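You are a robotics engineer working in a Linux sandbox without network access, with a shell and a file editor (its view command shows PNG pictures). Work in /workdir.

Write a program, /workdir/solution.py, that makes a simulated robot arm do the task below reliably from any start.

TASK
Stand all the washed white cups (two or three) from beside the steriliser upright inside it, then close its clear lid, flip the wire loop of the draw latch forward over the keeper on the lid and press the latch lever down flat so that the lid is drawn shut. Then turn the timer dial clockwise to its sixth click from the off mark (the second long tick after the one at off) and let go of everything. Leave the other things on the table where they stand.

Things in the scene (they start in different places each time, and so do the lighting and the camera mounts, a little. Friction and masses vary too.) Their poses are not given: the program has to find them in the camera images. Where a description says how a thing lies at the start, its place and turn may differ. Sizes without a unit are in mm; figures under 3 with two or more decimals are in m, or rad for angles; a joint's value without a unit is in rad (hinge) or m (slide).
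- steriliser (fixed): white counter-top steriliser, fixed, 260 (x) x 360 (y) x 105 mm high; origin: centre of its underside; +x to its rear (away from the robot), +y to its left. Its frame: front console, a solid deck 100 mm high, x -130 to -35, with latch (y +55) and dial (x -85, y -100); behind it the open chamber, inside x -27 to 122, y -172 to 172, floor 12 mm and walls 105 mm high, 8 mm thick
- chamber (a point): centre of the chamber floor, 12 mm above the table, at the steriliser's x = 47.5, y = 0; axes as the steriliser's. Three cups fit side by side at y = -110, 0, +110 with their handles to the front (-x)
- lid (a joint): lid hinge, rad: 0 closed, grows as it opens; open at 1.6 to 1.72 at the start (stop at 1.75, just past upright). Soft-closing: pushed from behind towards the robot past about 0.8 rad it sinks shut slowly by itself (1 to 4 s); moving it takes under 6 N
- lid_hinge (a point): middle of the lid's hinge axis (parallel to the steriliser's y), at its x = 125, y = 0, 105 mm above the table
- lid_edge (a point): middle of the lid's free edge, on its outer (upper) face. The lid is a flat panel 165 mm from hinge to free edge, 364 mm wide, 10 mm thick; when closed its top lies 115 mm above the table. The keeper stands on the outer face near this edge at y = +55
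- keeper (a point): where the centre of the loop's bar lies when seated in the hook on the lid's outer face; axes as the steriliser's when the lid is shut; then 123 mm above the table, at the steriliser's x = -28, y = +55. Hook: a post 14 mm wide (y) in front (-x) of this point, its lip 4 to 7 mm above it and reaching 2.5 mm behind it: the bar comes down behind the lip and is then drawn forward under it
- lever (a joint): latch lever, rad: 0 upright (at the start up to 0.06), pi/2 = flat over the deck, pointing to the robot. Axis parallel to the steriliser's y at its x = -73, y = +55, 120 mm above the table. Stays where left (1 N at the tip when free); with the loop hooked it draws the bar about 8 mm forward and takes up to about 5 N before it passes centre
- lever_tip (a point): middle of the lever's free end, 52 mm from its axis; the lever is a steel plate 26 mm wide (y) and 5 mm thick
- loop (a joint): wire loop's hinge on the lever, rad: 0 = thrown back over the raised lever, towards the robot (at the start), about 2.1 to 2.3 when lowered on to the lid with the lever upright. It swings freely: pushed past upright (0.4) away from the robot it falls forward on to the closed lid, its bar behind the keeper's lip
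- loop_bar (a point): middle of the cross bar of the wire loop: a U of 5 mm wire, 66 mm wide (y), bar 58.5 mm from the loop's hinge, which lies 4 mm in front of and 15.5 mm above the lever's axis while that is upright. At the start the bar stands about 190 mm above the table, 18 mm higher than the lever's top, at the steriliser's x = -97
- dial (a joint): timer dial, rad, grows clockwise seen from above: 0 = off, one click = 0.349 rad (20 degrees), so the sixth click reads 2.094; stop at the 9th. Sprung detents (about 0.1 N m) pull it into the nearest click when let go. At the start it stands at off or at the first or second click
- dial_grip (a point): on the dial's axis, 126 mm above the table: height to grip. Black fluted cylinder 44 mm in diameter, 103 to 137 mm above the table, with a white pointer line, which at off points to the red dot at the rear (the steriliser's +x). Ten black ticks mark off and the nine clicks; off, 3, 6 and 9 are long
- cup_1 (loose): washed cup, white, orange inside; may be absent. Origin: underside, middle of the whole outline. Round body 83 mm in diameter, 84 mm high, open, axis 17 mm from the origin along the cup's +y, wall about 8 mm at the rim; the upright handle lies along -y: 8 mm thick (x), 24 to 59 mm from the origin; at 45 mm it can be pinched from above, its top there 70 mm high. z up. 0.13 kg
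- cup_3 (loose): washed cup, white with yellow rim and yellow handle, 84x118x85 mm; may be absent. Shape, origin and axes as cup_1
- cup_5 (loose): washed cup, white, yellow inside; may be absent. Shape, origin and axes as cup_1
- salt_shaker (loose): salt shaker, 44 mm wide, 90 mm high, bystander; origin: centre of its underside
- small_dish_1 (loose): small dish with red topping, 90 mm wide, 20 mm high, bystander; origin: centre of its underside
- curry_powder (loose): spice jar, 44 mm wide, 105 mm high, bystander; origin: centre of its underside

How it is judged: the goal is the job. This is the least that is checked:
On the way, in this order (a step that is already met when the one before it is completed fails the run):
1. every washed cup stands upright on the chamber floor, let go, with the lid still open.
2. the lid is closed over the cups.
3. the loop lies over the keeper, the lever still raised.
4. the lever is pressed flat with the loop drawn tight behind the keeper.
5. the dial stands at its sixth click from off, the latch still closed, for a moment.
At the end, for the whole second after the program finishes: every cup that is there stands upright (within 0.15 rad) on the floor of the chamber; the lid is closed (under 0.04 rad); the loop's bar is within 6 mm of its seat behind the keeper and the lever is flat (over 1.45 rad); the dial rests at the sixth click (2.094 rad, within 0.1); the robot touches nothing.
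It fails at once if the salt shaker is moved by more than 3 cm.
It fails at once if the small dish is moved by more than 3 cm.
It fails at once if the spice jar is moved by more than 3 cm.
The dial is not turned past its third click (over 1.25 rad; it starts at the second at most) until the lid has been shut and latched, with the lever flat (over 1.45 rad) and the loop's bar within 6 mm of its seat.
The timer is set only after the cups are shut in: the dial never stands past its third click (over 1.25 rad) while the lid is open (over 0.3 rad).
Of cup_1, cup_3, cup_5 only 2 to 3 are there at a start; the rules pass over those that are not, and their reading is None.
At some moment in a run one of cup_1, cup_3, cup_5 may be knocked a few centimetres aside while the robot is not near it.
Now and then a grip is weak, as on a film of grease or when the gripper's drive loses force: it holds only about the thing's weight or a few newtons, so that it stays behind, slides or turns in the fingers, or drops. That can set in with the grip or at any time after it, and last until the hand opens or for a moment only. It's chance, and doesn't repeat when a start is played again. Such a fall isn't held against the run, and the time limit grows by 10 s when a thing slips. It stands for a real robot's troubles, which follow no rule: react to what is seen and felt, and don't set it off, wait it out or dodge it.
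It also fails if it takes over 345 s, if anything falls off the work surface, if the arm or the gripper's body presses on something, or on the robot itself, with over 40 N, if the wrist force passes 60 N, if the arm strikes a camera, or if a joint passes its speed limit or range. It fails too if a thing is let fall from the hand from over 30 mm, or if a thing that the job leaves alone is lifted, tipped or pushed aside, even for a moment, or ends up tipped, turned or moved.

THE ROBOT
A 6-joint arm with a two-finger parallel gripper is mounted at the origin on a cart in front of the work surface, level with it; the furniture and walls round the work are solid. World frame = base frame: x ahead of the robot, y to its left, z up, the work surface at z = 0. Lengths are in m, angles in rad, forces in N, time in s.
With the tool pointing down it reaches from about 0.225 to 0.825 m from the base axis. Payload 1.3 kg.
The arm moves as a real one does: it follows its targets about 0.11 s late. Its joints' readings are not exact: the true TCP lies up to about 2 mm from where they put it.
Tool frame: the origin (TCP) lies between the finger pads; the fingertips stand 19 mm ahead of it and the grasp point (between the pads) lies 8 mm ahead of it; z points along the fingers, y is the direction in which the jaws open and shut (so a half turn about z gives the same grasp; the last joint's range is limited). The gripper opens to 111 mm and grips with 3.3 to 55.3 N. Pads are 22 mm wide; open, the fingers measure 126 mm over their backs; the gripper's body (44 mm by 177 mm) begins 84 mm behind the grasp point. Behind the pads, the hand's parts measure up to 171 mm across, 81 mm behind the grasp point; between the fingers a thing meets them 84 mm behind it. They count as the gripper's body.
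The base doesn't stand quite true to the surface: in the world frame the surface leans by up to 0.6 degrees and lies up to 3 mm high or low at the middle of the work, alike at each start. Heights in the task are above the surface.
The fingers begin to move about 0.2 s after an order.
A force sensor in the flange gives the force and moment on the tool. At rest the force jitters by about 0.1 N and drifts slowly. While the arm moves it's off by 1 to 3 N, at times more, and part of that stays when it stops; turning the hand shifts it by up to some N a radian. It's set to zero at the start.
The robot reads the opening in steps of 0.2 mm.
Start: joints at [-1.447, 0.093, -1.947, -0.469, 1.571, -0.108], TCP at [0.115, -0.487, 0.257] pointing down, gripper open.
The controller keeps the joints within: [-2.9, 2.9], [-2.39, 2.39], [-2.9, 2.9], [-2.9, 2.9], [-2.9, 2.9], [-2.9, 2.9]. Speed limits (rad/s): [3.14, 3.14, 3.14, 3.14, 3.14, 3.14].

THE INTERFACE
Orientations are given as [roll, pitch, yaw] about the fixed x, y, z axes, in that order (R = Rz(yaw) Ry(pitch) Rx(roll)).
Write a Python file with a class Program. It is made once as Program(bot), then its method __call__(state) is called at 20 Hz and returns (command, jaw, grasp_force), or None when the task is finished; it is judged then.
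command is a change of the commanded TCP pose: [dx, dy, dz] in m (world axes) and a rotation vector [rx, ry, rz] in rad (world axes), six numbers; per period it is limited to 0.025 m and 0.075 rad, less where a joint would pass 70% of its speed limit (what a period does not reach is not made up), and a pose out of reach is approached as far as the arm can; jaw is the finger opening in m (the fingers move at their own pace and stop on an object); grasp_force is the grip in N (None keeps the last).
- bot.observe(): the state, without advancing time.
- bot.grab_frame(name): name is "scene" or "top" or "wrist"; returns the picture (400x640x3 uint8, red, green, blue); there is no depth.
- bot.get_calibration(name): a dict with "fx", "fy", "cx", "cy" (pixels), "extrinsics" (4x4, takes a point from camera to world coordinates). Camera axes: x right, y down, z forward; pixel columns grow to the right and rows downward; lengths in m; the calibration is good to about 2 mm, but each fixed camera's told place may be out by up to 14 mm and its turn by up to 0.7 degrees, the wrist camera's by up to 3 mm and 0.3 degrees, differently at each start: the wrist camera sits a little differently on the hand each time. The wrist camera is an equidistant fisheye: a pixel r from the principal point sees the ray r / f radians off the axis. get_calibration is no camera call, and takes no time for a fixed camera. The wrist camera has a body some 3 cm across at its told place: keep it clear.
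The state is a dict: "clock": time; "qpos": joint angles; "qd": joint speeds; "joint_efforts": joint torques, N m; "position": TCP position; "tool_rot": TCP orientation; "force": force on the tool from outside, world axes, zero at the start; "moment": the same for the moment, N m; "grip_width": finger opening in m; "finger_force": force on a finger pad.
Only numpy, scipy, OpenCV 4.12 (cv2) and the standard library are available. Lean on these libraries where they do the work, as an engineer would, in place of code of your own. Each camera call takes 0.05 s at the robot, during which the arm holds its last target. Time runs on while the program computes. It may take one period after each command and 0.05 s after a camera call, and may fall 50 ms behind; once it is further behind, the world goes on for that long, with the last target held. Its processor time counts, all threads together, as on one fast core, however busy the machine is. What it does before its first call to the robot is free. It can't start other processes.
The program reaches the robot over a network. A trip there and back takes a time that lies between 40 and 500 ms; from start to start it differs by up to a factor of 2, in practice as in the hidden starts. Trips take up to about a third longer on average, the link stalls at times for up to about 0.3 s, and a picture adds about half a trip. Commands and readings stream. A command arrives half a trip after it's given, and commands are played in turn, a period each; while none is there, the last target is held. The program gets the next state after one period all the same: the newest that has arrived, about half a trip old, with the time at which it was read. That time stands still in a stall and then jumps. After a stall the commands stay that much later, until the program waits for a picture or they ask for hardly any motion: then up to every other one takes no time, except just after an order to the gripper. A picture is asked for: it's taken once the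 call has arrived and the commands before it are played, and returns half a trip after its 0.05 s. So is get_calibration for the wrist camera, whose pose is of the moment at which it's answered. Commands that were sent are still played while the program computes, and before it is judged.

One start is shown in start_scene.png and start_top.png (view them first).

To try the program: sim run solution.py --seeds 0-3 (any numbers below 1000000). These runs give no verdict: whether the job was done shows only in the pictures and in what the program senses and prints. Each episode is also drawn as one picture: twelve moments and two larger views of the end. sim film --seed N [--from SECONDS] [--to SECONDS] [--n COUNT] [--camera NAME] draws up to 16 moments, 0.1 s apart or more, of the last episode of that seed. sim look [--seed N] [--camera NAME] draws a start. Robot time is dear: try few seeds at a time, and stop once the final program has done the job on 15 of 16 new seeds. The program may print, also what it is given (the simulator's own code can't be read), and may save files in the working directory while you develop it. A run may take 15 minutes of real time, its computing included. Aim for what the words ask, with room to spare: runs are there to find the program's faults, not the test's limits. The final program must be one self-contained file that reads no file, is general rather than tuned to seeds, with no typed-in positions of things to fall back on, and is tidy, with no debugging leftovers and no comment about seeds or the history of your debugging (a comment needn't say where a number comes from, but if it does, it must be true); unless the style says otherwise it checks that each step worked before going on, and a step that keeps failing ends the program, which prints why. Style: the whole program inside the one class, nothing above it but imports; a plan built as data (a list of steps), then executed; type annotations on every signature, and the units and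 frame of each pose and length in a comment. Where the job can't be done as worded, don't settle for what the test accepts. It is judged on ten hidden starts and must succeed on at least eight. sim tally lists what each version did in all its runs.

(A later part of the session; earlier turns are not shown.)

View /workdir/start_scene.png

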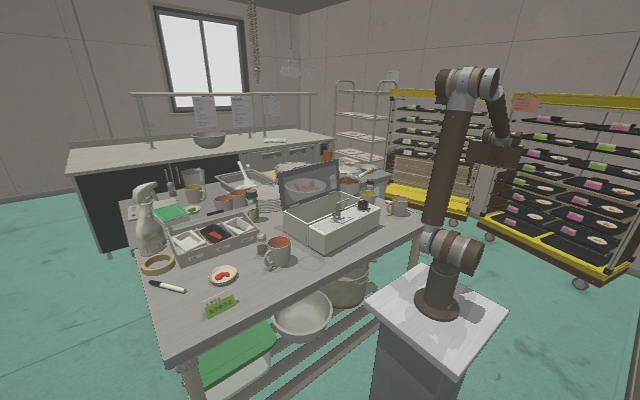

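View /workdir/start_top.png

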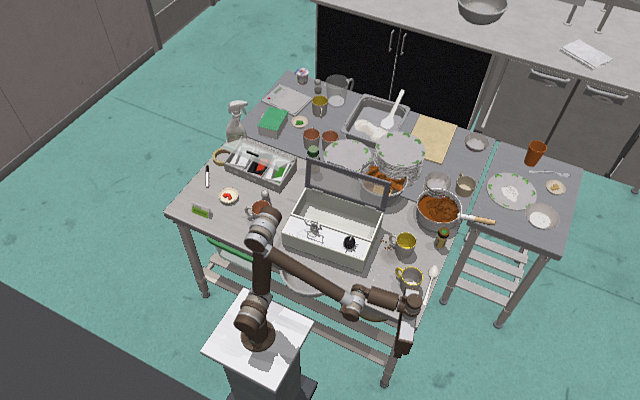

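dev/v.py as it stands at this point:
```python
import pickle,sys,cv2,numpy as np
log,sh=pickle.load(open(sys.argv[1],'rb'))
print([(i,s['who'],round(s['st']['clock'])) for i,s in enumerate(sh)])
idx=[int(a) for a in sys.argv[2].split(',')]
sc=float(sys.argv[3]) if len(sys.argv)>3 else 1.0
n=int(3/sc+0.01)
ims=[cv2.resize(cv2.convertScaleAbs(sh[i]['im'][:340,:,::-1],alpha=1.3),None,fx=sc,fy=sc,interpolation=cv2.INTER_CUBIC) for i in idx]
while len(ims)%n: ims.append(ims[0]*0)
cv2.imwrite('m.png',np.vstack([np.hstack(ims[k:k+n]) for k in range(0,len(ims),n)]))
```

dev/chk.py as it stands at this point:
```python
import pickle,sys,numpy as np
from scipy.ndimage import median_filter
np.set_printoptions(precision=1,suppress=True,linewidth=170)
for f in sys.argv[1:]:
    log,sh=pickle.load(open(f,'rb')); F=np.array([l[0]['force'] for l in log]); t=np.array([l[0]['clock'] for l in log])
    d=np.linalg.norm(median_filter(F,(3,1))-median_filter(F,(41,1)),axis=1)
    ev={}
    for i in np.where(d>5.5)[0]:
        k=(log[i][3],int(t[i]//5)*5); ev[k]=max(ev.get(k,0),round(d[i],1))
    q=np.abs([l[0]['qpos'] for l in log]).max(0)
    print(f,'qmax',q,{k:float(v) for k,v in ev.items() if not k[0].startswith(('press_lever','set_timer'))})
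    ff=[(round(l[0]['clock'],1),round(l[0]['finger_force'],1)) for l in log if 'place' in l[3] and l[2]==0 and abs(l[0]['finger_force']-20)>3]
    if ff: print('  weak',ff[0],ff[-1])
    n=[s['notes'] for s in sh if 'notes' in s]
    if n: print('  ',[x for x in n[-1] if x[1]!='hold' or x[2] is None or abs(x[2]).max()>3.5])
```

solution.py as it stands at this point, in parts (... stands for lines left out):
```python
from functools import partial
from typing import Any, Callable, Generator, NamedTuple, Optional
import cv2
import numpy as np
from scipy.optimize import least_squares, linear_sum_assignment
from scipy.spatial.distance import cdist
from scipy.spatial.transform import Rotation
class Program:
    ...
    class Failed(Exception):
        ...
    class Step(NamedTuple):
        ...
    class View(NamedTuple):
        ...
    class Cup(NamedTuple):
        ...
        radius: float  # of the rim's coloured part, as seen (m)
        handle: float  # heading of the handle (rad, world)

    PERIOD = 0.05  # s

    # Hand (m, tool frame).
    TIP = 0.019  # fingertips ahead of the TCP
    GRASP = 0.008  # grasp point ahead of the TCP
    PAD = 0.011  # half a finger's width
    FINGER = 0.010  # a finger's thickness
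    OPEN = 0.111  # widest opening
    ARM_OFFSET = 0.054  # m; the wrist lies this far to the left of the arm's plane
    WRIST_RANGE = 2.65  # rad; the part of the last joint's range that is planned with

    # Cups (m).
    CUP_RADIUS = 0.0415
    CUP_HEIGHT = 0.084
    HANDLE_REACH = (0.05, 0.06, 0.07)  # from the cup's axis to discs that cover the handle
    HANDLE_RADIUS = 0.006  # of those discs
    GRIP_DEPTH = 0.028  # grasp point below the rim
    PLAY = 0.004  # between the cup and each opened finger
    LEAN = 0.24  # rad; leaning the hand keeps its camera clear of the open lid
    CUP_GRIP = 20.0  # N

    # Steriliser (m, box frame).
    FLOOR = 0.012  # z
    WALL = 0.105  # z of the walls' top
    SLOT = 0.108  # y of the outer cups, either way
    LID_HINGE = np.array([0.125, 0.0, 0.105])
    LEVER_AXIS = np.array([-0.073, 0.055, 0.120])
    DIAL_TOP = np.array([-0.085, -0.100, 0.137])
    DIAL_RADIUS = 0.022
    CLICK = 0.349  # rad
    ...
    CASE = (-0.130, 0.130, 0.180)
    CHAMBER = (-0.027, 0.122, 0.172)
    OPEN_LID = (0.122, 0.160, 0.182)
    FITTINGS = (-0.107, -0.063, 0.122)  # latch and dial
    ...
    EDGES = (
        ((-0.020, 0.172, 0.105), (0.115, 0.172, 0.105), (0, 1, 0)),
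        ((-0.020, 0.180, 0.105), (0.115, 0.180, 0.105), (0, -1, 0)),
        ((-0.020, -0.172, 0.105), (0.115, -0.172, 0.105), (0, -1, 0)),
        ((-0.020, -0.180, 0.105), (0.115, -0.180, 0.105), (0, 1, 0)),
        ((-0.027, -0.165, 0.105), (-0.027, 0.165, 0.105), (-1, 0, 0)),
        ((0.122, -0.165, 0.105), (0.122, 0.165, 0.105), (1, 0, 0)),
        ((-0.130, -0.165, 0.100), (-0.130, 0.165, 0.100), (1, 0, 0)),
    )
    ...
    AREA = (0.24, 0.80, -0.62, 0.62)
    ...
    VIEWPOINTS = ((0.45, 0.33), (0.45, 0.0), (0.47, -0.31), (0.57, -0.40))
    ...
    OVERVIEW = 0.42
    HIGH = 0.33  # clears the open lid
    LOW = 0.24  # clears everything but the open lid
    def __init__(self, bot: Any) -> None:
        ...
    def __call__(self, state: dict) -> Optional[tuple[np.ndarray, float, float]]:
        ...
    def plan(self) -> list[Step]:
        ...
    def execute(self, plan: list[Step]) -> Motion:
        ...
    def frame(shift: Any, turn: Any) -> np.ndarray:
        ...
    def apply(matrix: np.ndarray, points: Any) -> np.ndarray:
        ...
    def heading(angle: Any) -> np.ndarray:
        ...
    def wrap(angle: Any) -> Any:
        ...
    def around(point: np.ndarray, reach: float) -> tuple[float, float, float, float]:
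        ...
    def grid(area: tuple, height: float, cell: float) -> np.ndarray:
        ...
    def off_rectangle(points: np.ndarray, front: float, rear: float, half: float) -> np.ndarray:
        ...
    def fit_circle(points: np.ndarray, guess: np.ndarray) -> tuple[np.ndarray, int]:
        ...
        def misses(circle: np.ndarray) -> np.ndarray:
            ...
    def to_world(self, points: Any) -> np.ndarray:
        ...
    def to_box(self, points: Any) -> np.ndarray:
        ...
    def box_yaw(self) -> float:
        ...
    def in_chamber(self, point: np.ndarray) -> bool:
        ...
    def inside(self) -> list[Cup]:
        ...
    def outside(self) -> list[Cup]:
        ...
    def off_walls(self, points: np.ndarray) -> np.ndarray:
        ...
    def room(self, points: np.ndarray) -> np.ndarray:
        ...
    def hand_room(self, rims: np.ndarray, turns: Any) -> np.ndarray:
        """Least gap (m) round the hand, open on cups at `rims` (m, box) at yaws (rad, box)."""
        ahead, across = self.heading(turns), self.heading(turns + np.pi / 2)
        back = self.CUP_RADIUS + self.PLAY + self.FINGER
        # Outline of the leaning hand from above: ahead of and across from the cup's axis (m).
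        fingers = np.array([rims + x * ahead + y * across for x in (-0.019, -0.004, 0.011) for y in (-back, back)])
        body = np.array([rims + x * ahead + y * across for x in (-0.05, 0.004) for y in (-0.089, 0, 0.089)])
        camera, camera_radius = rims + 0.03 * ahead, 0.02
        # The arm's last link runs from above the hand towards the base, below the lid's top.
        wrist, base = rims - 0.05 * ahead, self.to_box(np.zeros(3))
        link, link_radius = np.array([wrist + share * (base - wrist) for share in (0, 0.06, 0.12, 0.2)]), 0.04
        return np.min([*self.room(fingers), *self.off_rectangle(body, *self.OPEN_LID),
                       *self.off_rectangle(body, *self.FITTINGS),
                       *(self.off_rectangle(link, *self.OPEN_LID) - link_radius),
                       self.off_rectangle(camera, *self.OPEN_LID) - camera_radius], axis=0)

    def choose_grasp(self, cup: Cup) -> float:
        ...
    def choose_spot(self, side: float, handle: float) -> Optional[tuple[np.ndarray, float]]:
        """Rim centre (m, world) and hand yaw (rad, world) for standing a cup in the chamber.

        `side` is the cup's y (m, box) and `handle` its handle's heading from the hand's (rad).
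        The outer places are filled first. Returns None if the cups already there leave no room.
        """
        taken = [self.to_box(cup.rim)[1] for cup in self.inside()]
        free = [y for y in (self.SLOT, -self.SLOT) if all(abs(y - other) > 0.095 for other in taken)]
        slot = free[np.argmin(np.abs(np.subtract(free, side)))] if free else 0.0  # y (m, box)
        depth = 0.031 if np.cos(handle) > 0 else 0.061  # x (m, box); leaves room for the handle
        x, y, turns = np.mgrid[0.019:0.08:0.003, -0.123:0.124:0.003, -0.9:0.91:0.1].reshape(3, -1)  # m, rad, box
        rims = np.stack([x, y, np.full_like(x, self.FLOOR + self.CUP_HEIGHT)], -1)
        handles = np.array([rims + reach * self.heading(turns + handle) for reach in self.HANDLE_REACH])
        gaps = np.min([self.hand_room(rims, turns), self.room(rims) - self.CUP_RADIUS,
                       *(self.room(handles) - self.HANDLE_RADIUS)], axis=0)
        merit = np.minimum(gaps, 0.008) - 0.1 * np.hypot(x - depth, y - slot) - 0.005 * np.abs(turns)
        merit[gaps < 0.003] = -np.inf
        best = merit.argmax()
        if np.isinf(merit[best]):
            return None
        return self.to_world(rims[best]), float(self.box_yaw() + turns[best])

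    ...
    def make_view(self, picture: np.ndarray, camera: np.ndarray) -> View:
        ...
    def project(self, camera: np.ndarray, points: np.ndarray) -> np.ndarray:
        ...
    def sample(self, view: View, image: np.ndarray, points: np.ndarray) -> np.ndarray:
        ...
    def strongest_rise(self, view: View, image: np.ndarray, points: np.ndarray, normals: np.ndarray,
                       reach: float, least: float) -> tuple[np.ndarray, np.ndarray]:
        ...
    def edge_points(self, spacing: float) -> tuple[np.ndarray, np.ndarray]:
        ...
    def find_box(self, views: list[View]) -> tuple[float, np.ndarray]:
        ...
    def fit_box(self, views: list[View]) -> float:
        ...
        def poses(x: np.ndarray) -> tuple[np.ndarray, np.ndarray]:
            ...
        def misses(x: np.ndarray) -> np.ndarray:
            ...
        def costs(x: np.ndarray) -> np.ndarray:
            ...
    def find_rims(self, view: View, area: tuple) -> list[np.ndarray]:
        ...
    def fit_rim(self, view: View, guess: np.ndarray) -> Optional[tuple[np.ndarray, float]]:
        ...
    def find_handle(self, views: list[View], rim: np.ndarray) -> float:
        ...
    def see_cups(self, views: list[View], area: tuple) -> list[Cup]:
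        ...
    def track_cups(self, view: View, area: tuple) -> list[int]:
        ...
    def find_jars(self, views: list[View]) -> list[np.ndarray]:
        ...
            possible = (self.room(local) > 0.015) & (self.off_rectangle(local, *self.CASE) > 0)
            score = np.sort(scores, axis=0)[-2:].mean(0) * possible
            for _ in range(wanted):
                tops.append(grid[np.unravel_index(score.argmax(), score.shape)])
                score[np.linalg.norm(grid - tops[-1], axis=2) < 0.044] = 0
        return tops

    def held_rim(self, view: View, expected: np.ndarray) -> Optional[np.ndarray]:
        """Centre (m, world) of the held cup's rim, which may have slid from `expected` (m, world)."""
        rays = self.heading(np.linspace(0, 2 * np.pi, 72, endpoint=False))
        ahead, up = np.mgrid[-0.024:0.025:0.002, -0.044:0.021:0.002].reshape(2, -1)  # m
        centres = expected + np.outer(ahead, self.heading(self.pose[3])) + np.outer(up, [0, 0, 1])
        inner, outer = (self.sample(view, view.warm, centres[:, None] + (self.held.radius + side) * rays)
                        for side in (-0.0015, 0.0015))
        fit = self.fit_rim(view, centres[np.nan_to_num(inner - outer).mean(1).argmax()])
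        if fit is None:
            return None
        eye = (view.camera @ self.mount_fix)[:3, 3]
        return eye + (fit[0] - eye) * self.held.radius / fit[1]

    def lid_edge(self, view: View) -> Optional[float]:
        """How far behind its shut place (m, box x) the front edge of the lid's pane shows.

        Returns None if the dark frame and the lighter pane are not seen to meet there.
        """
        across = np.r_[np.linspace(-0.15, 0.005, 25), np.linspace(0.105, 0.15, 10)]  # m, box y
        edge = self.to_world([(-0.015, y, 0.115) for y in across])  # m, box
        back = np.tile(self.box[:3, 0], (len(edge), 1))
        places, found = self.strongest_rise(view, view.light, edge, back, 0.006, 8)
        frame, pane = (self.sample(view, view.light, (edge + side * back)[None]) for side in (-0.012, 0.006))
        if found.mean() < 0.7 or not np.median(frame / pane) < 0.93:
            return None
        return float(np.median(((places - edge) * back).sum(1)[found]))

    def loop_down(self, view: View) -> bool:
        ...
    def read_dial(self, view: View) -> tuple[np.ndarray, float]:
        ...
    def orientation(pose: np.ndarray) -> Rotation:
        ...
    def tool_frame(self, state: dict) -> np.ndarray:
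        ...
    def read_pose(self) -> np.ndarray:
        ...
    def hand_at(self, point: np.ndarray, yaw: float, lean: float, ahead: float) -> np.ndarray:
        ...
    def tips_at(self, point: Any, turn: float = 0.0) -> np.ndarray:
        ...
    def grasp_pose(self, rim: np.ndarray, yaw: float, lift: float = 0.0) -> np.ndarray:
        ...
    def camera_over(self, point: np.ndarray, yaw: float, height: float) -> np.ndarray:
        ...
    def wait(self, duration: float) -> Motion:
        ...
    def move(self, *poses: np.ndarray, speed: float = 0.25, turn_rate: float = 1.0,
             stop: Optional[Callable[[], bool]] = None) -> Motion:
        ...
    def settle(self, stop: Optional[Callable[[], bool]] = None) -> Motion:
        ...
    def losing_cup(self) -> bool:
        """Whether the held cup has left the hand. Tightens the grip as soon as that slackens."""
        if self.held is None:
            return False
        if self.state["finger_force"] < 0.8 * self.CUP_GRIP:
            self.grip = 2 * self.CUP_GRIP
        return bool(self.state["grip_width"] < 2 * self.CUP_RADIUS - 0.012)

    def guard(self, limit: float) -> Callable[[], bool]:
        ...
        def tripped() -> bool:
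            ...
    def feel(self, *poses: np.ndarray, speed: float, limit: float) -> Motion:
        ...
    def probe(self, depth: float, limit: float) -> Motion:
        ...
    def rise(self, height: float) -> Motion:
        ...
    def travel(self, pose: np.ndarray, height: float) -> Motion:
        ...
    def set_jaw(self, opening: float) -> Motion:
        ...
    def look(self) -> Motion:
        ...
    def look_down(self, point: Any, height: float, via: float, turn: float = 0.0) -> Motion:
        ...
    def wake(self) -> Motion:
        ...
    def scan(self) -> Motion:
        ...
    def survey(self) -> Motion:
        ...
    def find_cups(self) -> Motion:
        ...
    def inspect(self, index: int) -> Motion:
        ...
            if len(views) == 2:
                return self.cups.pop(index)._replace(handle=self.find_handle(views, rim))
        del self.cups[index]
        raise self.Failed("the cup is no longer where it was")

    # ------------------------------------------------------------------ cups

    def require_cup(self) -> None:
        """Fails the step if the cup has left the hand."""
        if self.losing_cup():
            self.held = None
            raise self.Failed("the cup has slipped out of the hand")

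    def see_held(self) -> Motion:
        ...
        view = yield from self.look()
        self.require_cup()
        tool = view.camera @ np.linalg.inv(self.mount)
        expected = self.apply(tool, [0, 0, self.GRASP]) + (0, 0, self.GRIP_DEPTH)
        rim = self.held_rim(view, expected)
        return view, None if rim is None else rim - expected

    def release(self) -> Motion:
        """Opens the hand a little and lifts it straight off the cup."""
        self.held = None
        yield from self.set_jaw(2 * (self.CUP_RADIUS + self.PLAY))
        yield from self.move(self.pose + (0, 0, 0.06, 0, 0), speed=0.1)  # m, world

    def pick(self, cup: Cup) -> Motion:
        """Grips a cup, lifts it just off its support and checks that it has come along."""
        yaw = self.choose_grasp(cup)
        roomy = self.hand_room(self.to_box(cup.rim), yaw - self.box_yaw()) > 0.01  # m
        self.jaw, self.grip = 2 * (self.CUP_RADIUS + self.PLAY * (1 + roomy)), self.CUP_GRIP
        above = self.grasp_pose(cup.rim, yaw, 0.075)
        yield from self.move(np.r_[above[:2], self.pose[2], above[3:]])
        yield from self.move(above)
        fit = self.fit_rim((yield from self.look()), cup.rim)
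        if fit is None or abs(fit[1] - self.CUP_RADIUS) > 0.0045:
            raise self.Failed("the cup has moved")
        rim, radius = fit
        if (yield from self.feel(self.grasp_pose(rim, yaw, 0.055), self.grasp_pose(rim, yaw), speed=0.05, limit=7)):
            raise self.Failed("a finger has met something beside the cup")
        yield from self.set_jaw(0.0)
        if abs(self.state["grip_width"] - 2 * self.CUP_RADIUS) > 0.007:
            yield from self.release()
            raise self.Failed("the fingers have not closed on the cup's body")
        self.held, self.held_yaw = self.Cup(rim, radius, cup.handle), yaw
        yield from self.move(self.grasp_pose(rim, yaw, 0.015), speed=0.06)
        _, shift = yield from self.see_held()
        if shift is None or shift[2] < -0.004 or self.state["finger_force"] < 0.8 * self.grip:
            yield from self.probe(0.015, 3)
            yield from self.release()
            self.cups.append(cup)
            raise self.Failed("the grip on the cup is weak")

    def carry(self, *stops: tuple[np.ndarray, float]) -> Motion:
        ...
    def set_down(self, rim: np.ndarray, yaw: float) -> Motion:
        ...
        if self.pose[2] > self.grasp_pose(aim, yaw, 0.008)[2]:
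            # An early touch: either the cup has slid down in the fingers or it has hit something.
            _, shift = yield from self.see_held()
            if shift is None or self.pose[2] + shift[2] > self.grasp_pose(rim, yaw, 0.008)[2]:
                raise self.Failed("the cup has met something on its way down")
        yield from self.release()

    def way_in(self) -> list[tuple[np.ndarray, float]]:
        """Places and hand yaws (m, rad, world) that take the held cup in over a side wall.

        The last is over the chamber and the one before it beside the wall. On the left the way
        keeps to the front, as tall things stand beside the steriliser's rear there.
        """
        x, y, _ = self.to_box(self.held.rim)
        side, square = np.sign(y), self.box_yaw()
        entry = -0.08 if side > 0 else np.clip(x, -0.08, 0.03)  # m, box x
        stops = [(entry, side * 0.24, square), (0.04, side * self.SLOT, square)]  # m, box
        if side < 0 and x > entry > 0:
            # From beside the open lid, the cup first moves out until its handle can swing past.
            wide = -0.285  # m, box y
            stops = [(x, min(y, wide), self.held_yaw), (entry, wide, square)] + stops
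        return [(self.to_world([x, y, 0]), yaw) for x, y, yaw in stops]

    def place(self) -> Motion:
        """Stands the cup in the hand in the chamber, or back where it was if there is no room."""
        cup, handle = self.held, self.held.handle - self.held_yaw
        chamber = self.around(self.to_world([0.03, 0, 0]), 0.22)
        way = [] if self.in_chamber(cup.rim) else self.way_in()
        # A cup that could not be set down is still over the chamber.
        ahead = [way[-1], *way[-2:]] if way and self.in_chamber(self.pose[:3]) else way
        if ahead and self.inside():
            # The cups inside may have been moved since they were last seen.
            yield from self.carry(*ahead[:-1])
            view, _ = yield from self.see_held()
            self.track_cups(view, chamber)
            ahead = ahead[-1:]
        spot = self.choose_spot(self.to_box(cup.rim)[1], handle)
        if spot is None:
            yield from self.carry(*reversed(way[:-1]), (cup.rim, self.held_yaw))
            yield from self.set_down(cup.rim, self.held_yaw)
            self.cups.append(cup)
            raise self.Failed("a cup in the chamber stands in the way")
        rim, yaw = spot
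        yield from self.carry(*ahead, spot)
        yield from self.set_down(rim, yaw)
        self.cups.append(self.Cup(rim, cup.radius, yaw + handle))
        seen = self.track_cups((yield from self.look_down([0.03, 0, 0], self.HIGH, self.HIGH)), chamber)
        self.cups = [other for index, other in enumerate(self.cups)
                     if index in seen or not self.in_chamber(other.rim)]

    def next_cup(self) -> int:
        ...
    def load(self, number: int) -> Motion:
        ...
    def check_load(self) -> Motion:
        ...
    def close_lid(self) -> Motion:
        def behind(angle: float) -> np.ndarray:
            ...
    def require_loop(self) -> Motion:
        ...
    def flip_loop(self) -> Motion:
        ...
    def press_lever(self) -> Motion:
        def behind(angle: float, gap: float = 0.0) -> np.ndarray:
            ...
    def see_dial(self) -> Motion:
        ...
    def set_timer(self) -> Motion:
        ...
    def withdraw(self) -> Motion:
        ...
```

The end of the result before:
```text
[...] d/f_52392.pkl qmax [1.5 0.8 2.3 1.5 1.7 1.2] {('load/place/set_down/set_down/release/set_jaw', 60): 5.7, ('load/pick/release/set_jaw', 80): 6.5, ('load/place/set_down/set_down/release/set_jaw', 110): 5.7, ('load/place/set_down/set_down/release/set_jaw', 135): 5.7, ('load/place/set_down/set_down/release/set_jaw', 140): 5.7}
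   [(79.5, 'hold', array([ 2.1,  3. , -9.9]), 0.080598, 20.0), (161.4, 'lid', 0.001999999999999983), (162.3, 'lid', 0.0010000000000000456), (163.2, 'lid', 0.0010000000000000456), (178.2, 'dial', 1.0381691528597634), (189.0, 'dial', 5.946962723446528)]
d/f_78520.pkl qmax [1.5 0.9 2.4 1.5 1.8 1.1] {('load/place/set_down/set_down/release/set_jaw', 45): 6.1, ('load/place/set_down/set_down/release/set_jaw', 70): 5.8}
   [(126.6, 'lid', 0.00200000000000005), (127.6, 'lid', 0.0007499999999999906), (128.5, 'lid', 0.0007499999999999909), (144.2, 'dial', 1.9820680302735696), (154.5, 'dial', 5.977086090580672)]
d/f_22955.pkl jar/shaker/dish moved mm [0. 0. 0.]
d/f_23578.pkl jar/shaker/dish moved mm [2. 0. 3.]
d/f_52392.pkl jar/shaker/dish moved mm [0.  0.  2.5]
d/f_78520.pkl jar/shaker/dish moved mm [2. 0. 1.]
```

```bash
cd /workdir; sim run solution.py --seeds 104-109
```

```text
seed 104: ran (175.65 s, 3.21 s of it while the program computed)
  peaks (forces smoothed over 0.04 s; joint_speed as a share of its limit): {'wrist_N': 21.17, 'joint_speed': 0.41}
  printed:
    Done after 174 s: 3 cups shut in, timer set.
seed 105: ran (141.62 s, 2.05 s of it while the program computed)
  peaks (forces smoothed over 0.04 s; joint_speed as a share of its limit): {'wrist_N': 17.23, 'joint_speed': 0.38}
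  printed:
    30 s: try 1 to load the first cup: the cup has moved.
    Done after 140 s: 2 cups shut in, timer set.
seed 106: ran (125.54 s, 2.02 s of it while the program computed)
  peaks (forces smoothed over 0.04 s; joint_speed as a share of its limit): {'wrist_N': 18.43, 'joint_speed': 0.37}
  printed:
    Done after 124 s: 2 cups shut in, timer set.
seed 107: ran (168.38 s, 3.08 s of it while the program computed)
  peaks (forces smoothed over 0.04 s; joint_speed as a share of its limit): {'wrist_N': 16.75, 'joint_speed': 0.41}
  printed:
    Done after 167 s: 3 cups shut in, timer set.
seed 108: ran (78.13 s, 2.12 s of it while the program computed)
  peaks (forces smoothed over 0.04 s; joint_speed as a share of its limit): {'wrist_N': 4.36, 'joint_speed': 0.38}
  printed:
    39 s: try 1 to load the first cup: the cup has slipped out of the hand.
    51 s: try 2 to load the first cup: a cup has fallen over or is out of sight.
    59 s: try 3 to load the first cup: a cup has fallen over or is out of sight.
    68 s: try 4 to load the first cup: a cup has fallen over or is out of sight.
    76 s: try 5 to load the first cup: a cup has fallen over or is out of sight.
    Giving up: could not load the first cup, because a cup has fallen over or is out of sight.
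seed 109: ran (165.09 s, 2.9 s of it while the program computed)
  peaks (forces smoothed over 0.04 s; joint_speed as a share of its limit): {'wrist_N': 16.76, 'joint_speed': 0.42}
  printed:
    Done after 164 s: 3 cups shut in, timer set.
seed 104 drawn, picture: /workdir/pics/film_34_104.png
seed 105 drawn, picture: /workdir/pics/film_34_105.png
seed 106 drawn, picture: /workdir/pics/film_34_106.png
seed 107 drawn, picture: /workdir/pics/film_34_107.png
seed 108 drawn, picture: /workdir/pics/film_34_108.png
seed 109 drawn, picture: /workdir/pics/film_34_109.png
6 run
```

```bash
cd /workdir; sim film --seed 108 --from 35.5 --to 39.5 --n 16 --camera wrist
```

View /workdir/pics/film_34_108.png

```text
picture: /workdir/pics/part_4_108.png
```

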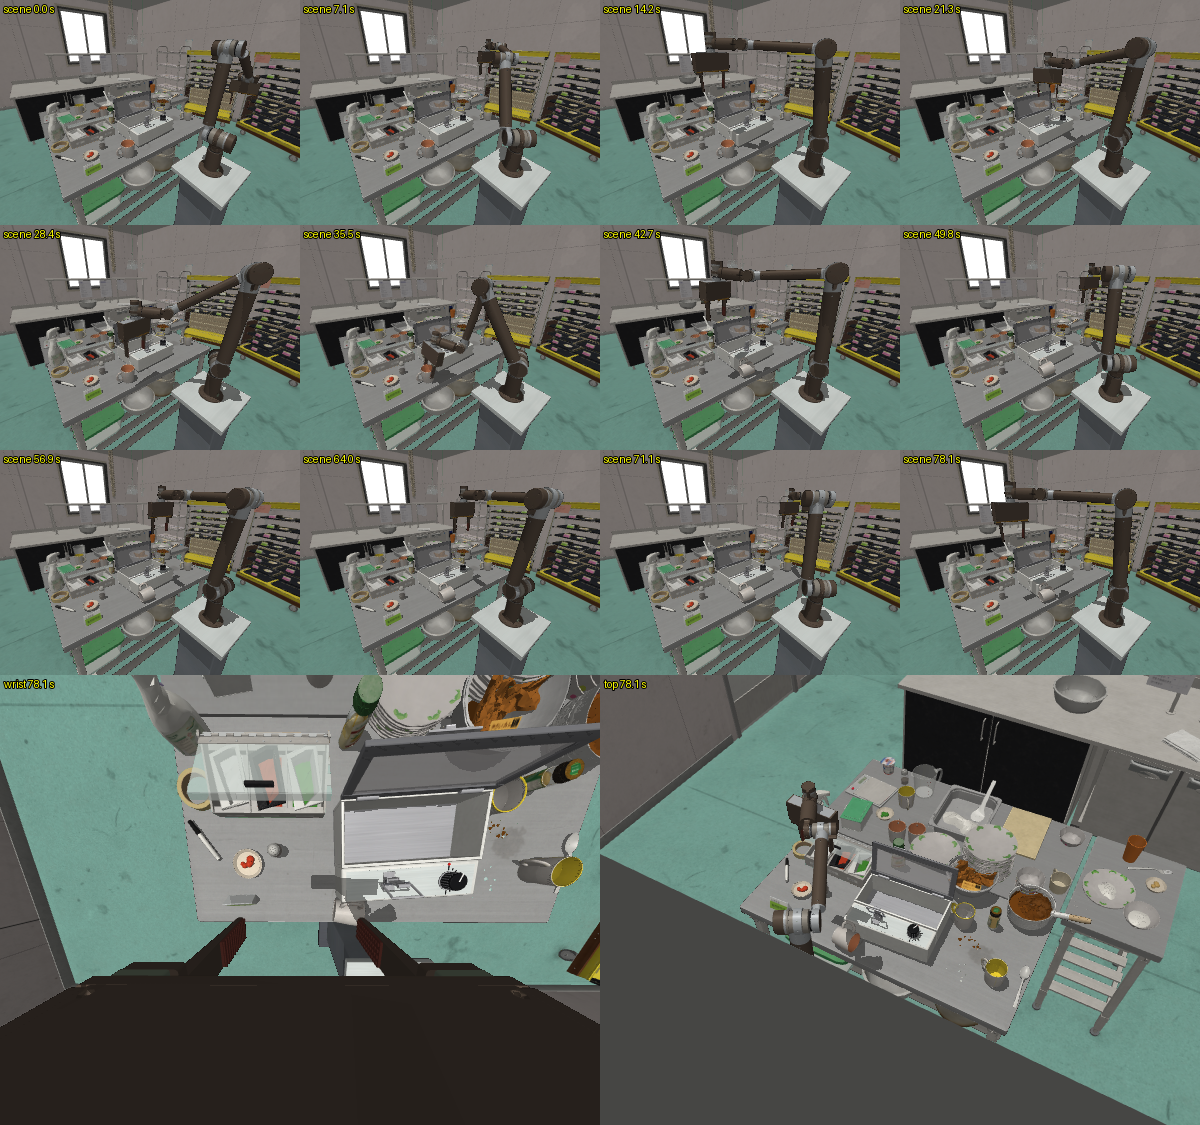

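View /workdir/pics/part_4_108.png

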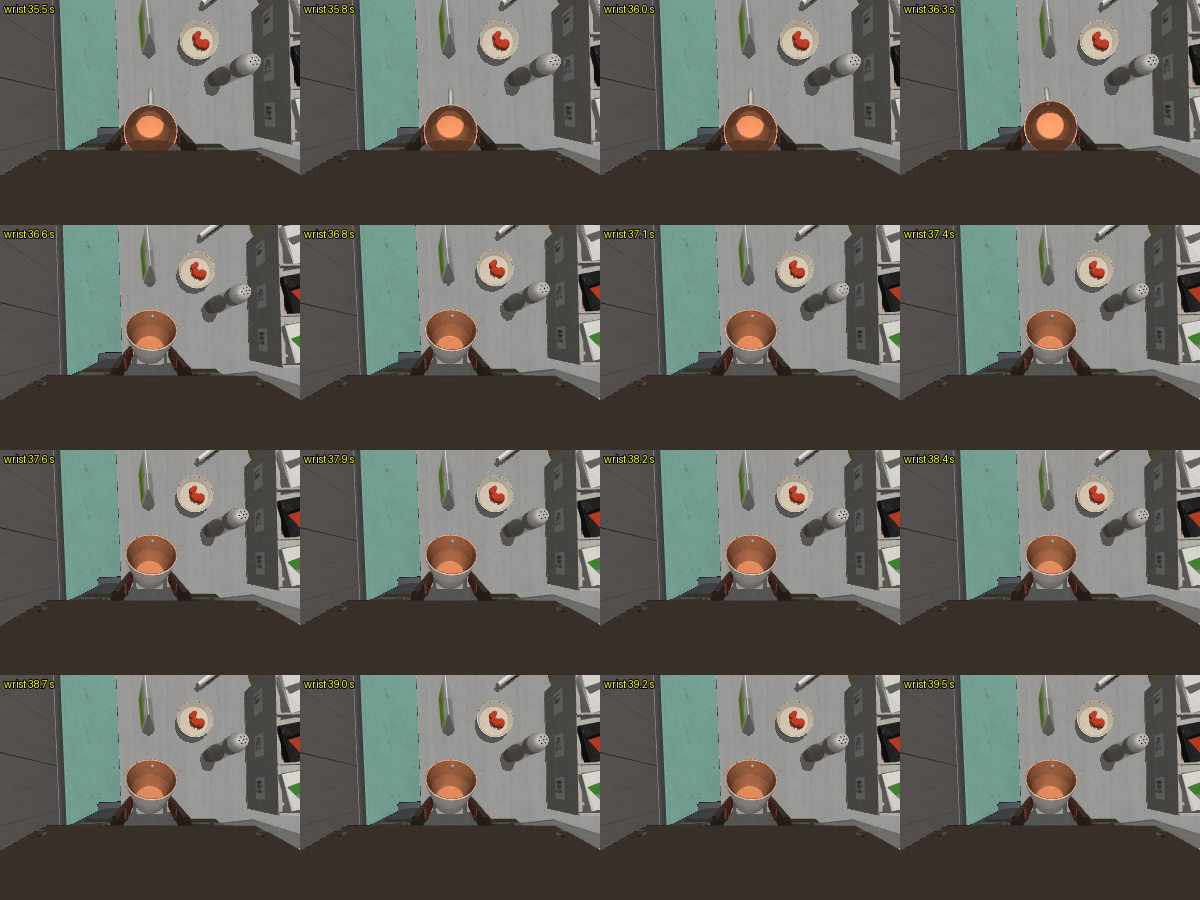

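```bash
cd /workdir; python3 - <<'E'
s=open('solution.py').read()
def rep(a,b):
    global s
    assert s.count(a)==1, a
    s=s.replace(a,b)
def between(a,b,new):
    global s
    i=s.index(a); j=s.index(b); s=s[:i]+new+s[j:]
rep("    GRASP = 0.008  # grasp point ahead of the TCP\n","    GRASP = -0.012  # ahead of the TCP: where the pads' centre line meets a cup's axis\n")
rep("    GRIP_DEPTH = 0.028  # grasp point below the rim\n","    GRIP_DEPTH = 0.008  # GRASP below the rim; the cup is widest there, so the pads centre on it\n    PIVOT = 0.05  # below the rim: about where a cup turns in slippery fingers\n")
rep("    CUP_GRIP = 20.0  # N\n","    CUP_GRIP = 12.0  # N; a harder grip squeezes a slippery, tapered cup out of the fingers\n")
rep("for x in (-0.019, -0.004, 0.011) for y","for x in (-0.015, 0.001, 0.017) for y")
rep("for x in (-0.05, 0.004) for y","for x in (-0.046, 0.008) for y")
rep("rims + 0.03 * ahead, 0.02","rims + 0.035 * ahead, 0.018")
rep("rims - 0.05 * ahead, self","rims - 0.046 * ahead, self")
rep("depth = 0.031 if np.cos(handle) > 0 else 0.061","depth = 0.031 if np.cos(handle) > 0 else 0.058")
between("    def held_rim(self","    def lid_edge",'''    def held_shift(self, view: View, cup: Cup) -> Optional[np.ndarray]:
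        """How far (m, world) the rim of the cup in the hand has moved there; None if unseen."""
        expected = self.apply(view.camera @ np.linalg.inv(self.mount), [0, 0, self.GRASP]) + (0, 0, self.GRIP_DEPTH)
        forward, upward = self.heading(self.pose[3]), np.array([0.0, 0.0, 1.0])
        # The cup may have slid up or down, or have tipped forwards or backwards about the jaws.
        ahead, up = np.mgrid[-0.044:0.045:0.002, -0.044:0.021:0.002].reshape(2, -1, 1)  # m
        centres, tilts = expected + ahead * forward + up * upward, ahead / self.PIVOT
        angles = np.linspace(0, 2 * np.pi, 48, endpoint=False)[:, None]
        rays = (np.cos(angles) * (np.cos(tilts) * forward - np.sin(tilts) * upward)[:, None]
                + np.sin(angles) * np.cross(upward, forward))
        inner, outer = (self.sample(view, view.warm, centres[:, None] + (cup.radius + side) * rays)
                        for side in (-0.0015, 0.0015))
        scores = np.nan_to_num(inner - outer).mean(1)
        best = scores.argmax()
        if abs(tilts[best, 0]) > 0.25:
            return centres[best] - expected if scores[best] > 0.1 else None
        fit = self.fit_rim(view, centres[best])
        if fit is None:
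            return None
        eye = (view.camera @ self.mount_fix)[:3, 3]
        return eye + (fit[0] - eye) * cup.radius / fit[1] - expected

''')
rep('''"""Whether the held cup has left the hand. Tightens the grip as soon as that slackens."""''','''"""Whether the fingers have slipped off the held cup's full width. Tightens a slackening grip."""''')
rep("self.grip = 2 * self.CUP_GRIP","self.grip = 1.5 * self.CUP_GRIP")
rep('''< 2 * self.CUP_RADIUS - 0.012)''','''< 2 * self.CUP_RADIUS - 0.008)''')
between("    def require_cup(self","    def release(self",'''    def put_back(self, reason: str) -> Motion:
        """Stands the cup back where it was, if it is still in the fingers, and fails the step."""
        cup, yaw = self.held, self.held_yaw
        back = [] if self.in_chamber(cup.rim) or abs(self.to_box(self.pose[:3])[1]) > 0.2 else self.way_in()[::-1]
        self.held = None
        yield from self.wait(0.8)
        if self.state["grip_width"] < 0.004:
            raise self.Failed("the cup has dropped out of the hand")
        if np.linalg.norm((self.pose - self.grasp_pose(cup.rim, yaw))[:3]) > 0.03:  # m
            yield from self.move(*self.carry_path([*back, (cup.rim, yaw)]), speed=0.15)
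            yield from self.feel(self.grasp_pose(cup.rim, yaw, 0.02), speed=0.06, limit=6)
        shift = self.held_shift((yield from self.look()), cup)
        if shift is not None:
            # Leaning the hand the other way brings a tipped cup near enough upright to right itself.
            tilt = shift @ self.heading(yaw) / self.PIVOT  # rad
            yield from self.move(self.pose + (0, 0, 0, 0, np.clip(tilt, -0.35, 0.35)), turn_rate=0.5)
        yield from self.probe(0.03, 2.5)
        yield from self.release()
        self.cups.append(cup)
        raise self.Failed(reason)

    def require_cup(self) -> Motion:
        """Fails the step unless the fingers still span the cup."""
        if self.losing_cup():
            yield from self.put_back("the cup has turned in the fingers")

    def see_held(self) -> Motion:
        """Returns a view and how far (m, world) the cup, still upright, has slid in the hand."""
        view = yield from self.look()
        yield from self.require_cup()
        shift = self.held_shift(view, self.held)
        if shift is None or np.hypot(*shift[:2]) > 0.01:
            yield from self.put_back("the cup has turned in the fingers")
        return view, shift

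''')
between("        if shift is None or shift[2] < -0.004","    def way_in(self",'''        if np.linalg.norm(shift) > 0.006 or self.state["finger_force"] < 0.8 * self.grip:
            yield from self.put_back("the grip on the cup is weak")

    def carry_path(self, stops: list[tuple[np.ndarray, float]]) -> list[np.ndarray]:
        """Hand poses (m, rad, world) that lift the cup clear of the walls and take it over stops.

        Each stop is a place and a hand yaw (m, rad, world).
        """
        height = self.box[2, 3] + self.WALL + 0.045 + self.CUP_HEIGHT  # of the rim (m, world)
        path = [self.grasp_pose(place, yaw, height - place[2]) for place, yaw in stops]
        return [np.r_[self.pose[:2], path[0][2], self.pose[3:]], *path]

    def carry(self, *stops: tuple[np.ndarray, float]) -> Motion:
        """Takes the cup over places at hand yaws (m, rad, world), watching the grip."""
        yield from self.move(*self.carry_path(list(stops)), speed=0.2, stop=self.losing_cup)
        yield from self.require_cup()

    def set_down(self, rim: np.ndarray, yaw: float) -> Motion:
        """Lowers the cup at a hand yaw until it stands at `rim` (m, rad, world), and lets it go."""
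        _, shift = yield from self.see_held()
        end = self.grasp_pose(rim - shift, yaw, 0.004)
        if not (yield from self.feel(np.r_[end[:2], self.pose[2] - 0.01, end[3:]], end, speed=0.07, limit=7)):
            yield from self.probe(0.016, 3)
        if self.pose[2] > end[2] + 0.004:
            # An early stop: either the cup has slipped in the fingers or it has hit something.
            _, shift = yield from self.see_held()
            if self.pose[2] + shift[2] > self.grasp_pose(rim, yaw, 0.008)[2]:
                raise self.Failed("the cup has met something on its way down")
        yield from self.release()

''')
rep('''            yield from self.carry(*reversed(way[:-1]), (cup.rim, self.held_yaw))
            yield from self.set_down(cup.rim, self.held_yaw)
            self.cups.append(cup)
            raise self.Failed("a cup in the chamber stands in the way")
''','''            yield from self.put_back("a cup in the chamber stands in the way")
''')
open('solution.py','w').write(s)
r=open('dev/rec.txt').read()
r=r.replace("def held_rim(s,v,e):","def held_shift(s,v,e):").replace("super().held_rim(v,e)","super().held_shift(v,e)").replace("(r-e)*1e3","r*1e3")
open('dev/rec.txt','w').write(r)
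c=open('dev/chk.py').read().replace("['finger_force']-20)>3","['finger_force']-12)>2").replace("not k[0].startswith(('press_lever','set_timer'))","not k[0].startswith(('press_lever','set_timer')) and not k[0].endswith('release/set_jaw')")
open('dev/chk.py','w').write(c)
E
cat > dev/injC.txt <<'E'
NAME='iC'
class Program(_Rec):
    n=0
    def plan(s): return super().plan()[:5]
    def tip(s,t):
        # pivot the cup in a barely closed hand by dragging its base on the table
        cup,yaw=s.held,s.held_yaw
        yield from s.move(s.grasp_pose(cup.rim,yaw,0.02)); 
        yield from s.move(s.pose+(0,0,0,0,-t),turn_rate=0.5); yield from s.settle()
    def see_held(s):
        s.n+=1
        if s.n==3:
            print('INJECT turned at carry'); yield from s.put_back('injected')
        return (yield from super().see_held())
    def pick(s,cup):
        if s.n>0: 
            yield from super().pick(cup); return
        s.n=1; yaw=s.choose_grasp(cup); print('INJECT tilt')
        p=s.hand_at(cup.rim-(0,0,0.04),yaw,s.LEAN+0.6,0.012)
        yield from s.travel(p+(0,0,0.09,0,0),0.26); yield from s.feel(p,speed=0.05,limit=7); yield from s.set_jaw(0)
        s.held,s.held_yaw=cup._replace(radius=cup.radius+0.0008),yaw
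        yield from s.move(p+(0,0,0.025,0,0),speed=0.06); yield from s.move(s.pose-(0,0,0,0,0.6),turn_rate=0.5); 
        print((s.pose-s.grasp_pose(cup.rim,yaw)))
        yield from super().see_held()
E
cat solution.py dev/rec.txt dev/injC.txt > dev/iC.py; sim run dev/iC.py --seeds 100; python3 dev/chk.py d/iC*.pkl;  python3 dev/v.py d/iC*.pkl 7,8,9,10,11,12,13,14,15
```

View /workdir/m.png

```text
seed 100: ran (164.1 s, 1.38 s of it while the program computed)
  peaks (forces smoothed over 0.04 s; joint_speed as a share of its limit): {'wrist_N': 21.37, 'joint_speed': 0.44}
  printed:
    27 grasp [-0.1566  0.2446] handle 1.12 yaw 1.12 gap 0.029
    INJECT tilt
    [-0.0052 -0.0106  0.0127  0.     -0.    ]
    68 s: try 1 to load the first cup: the cup has turned in the fingers.
    75 grasp [ 0.0424 -0.3811] handle 1.08 yaw -2.06 gap 0.049
    87 spot [ 0.058 -0.108] 0.0
    INJECT turned at carry
    102 s: try 2 to load the first cup: injected.
    110 grasp [-0.1553  0.2453] handle 1.15 yaw 1.15 gap 0.031
    121 spot [0.031 0.108] 0.0
    138 grasp [ 0.0421 -0.3812] handle 1.08 yaw -2.06 gap 0.049
    153 spot [ 0.058 -0.108] 0.0
    Done after 162 s: 2 cups shut in, timer set.
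    tag 22955
seed 100 drawn, picture: /workdir/pics/film_35_100.png
1 run
d/iC_22955.pkl qmax [1.5 1.  2.7 2.6 2.3 1.4] {('load/pick/feel/move', 30): 16.6, ('load/pick/set_jaw', 30): 8.6}
   [(37.8, 'hold', array([  6.1,  12.6, -16. ]), 0.081204, 11.9), (42.1, 'hold', array([  6.1,  12.6, -16. ]), 0.081204, 11.9)]
[(0, 'scan', 7), (1, 'scan', 9), (2, 'scan', 12), (3, 'scan', 14), (4, 'look_down', 17), (5, 'look_down', 21), (6, 'inspect', 25), (7, 'inspect', 27), (8, 'see_held', 38), (9, 'put_back', 42), (10, 'inspect', 73), (11, 'inspect', 76), (12, 'pick', 79), (13, 'see_held', 83), (14, 'put_back', 96), (15, 'inspect', 108), (16, 'inspect', 110), (17, 'pick', 113), (18, 'see_held', 118), (19, 'see_held', 122), (20, 'look_down', 131), (21, 'inspect', 135), (22, 'inspect', 138), (23, 'pick', 141), (24, 'see_held', 146), (25, 'see_held', 152), (26, 'see_held', 154), (27, 'look_down', 163)]
```

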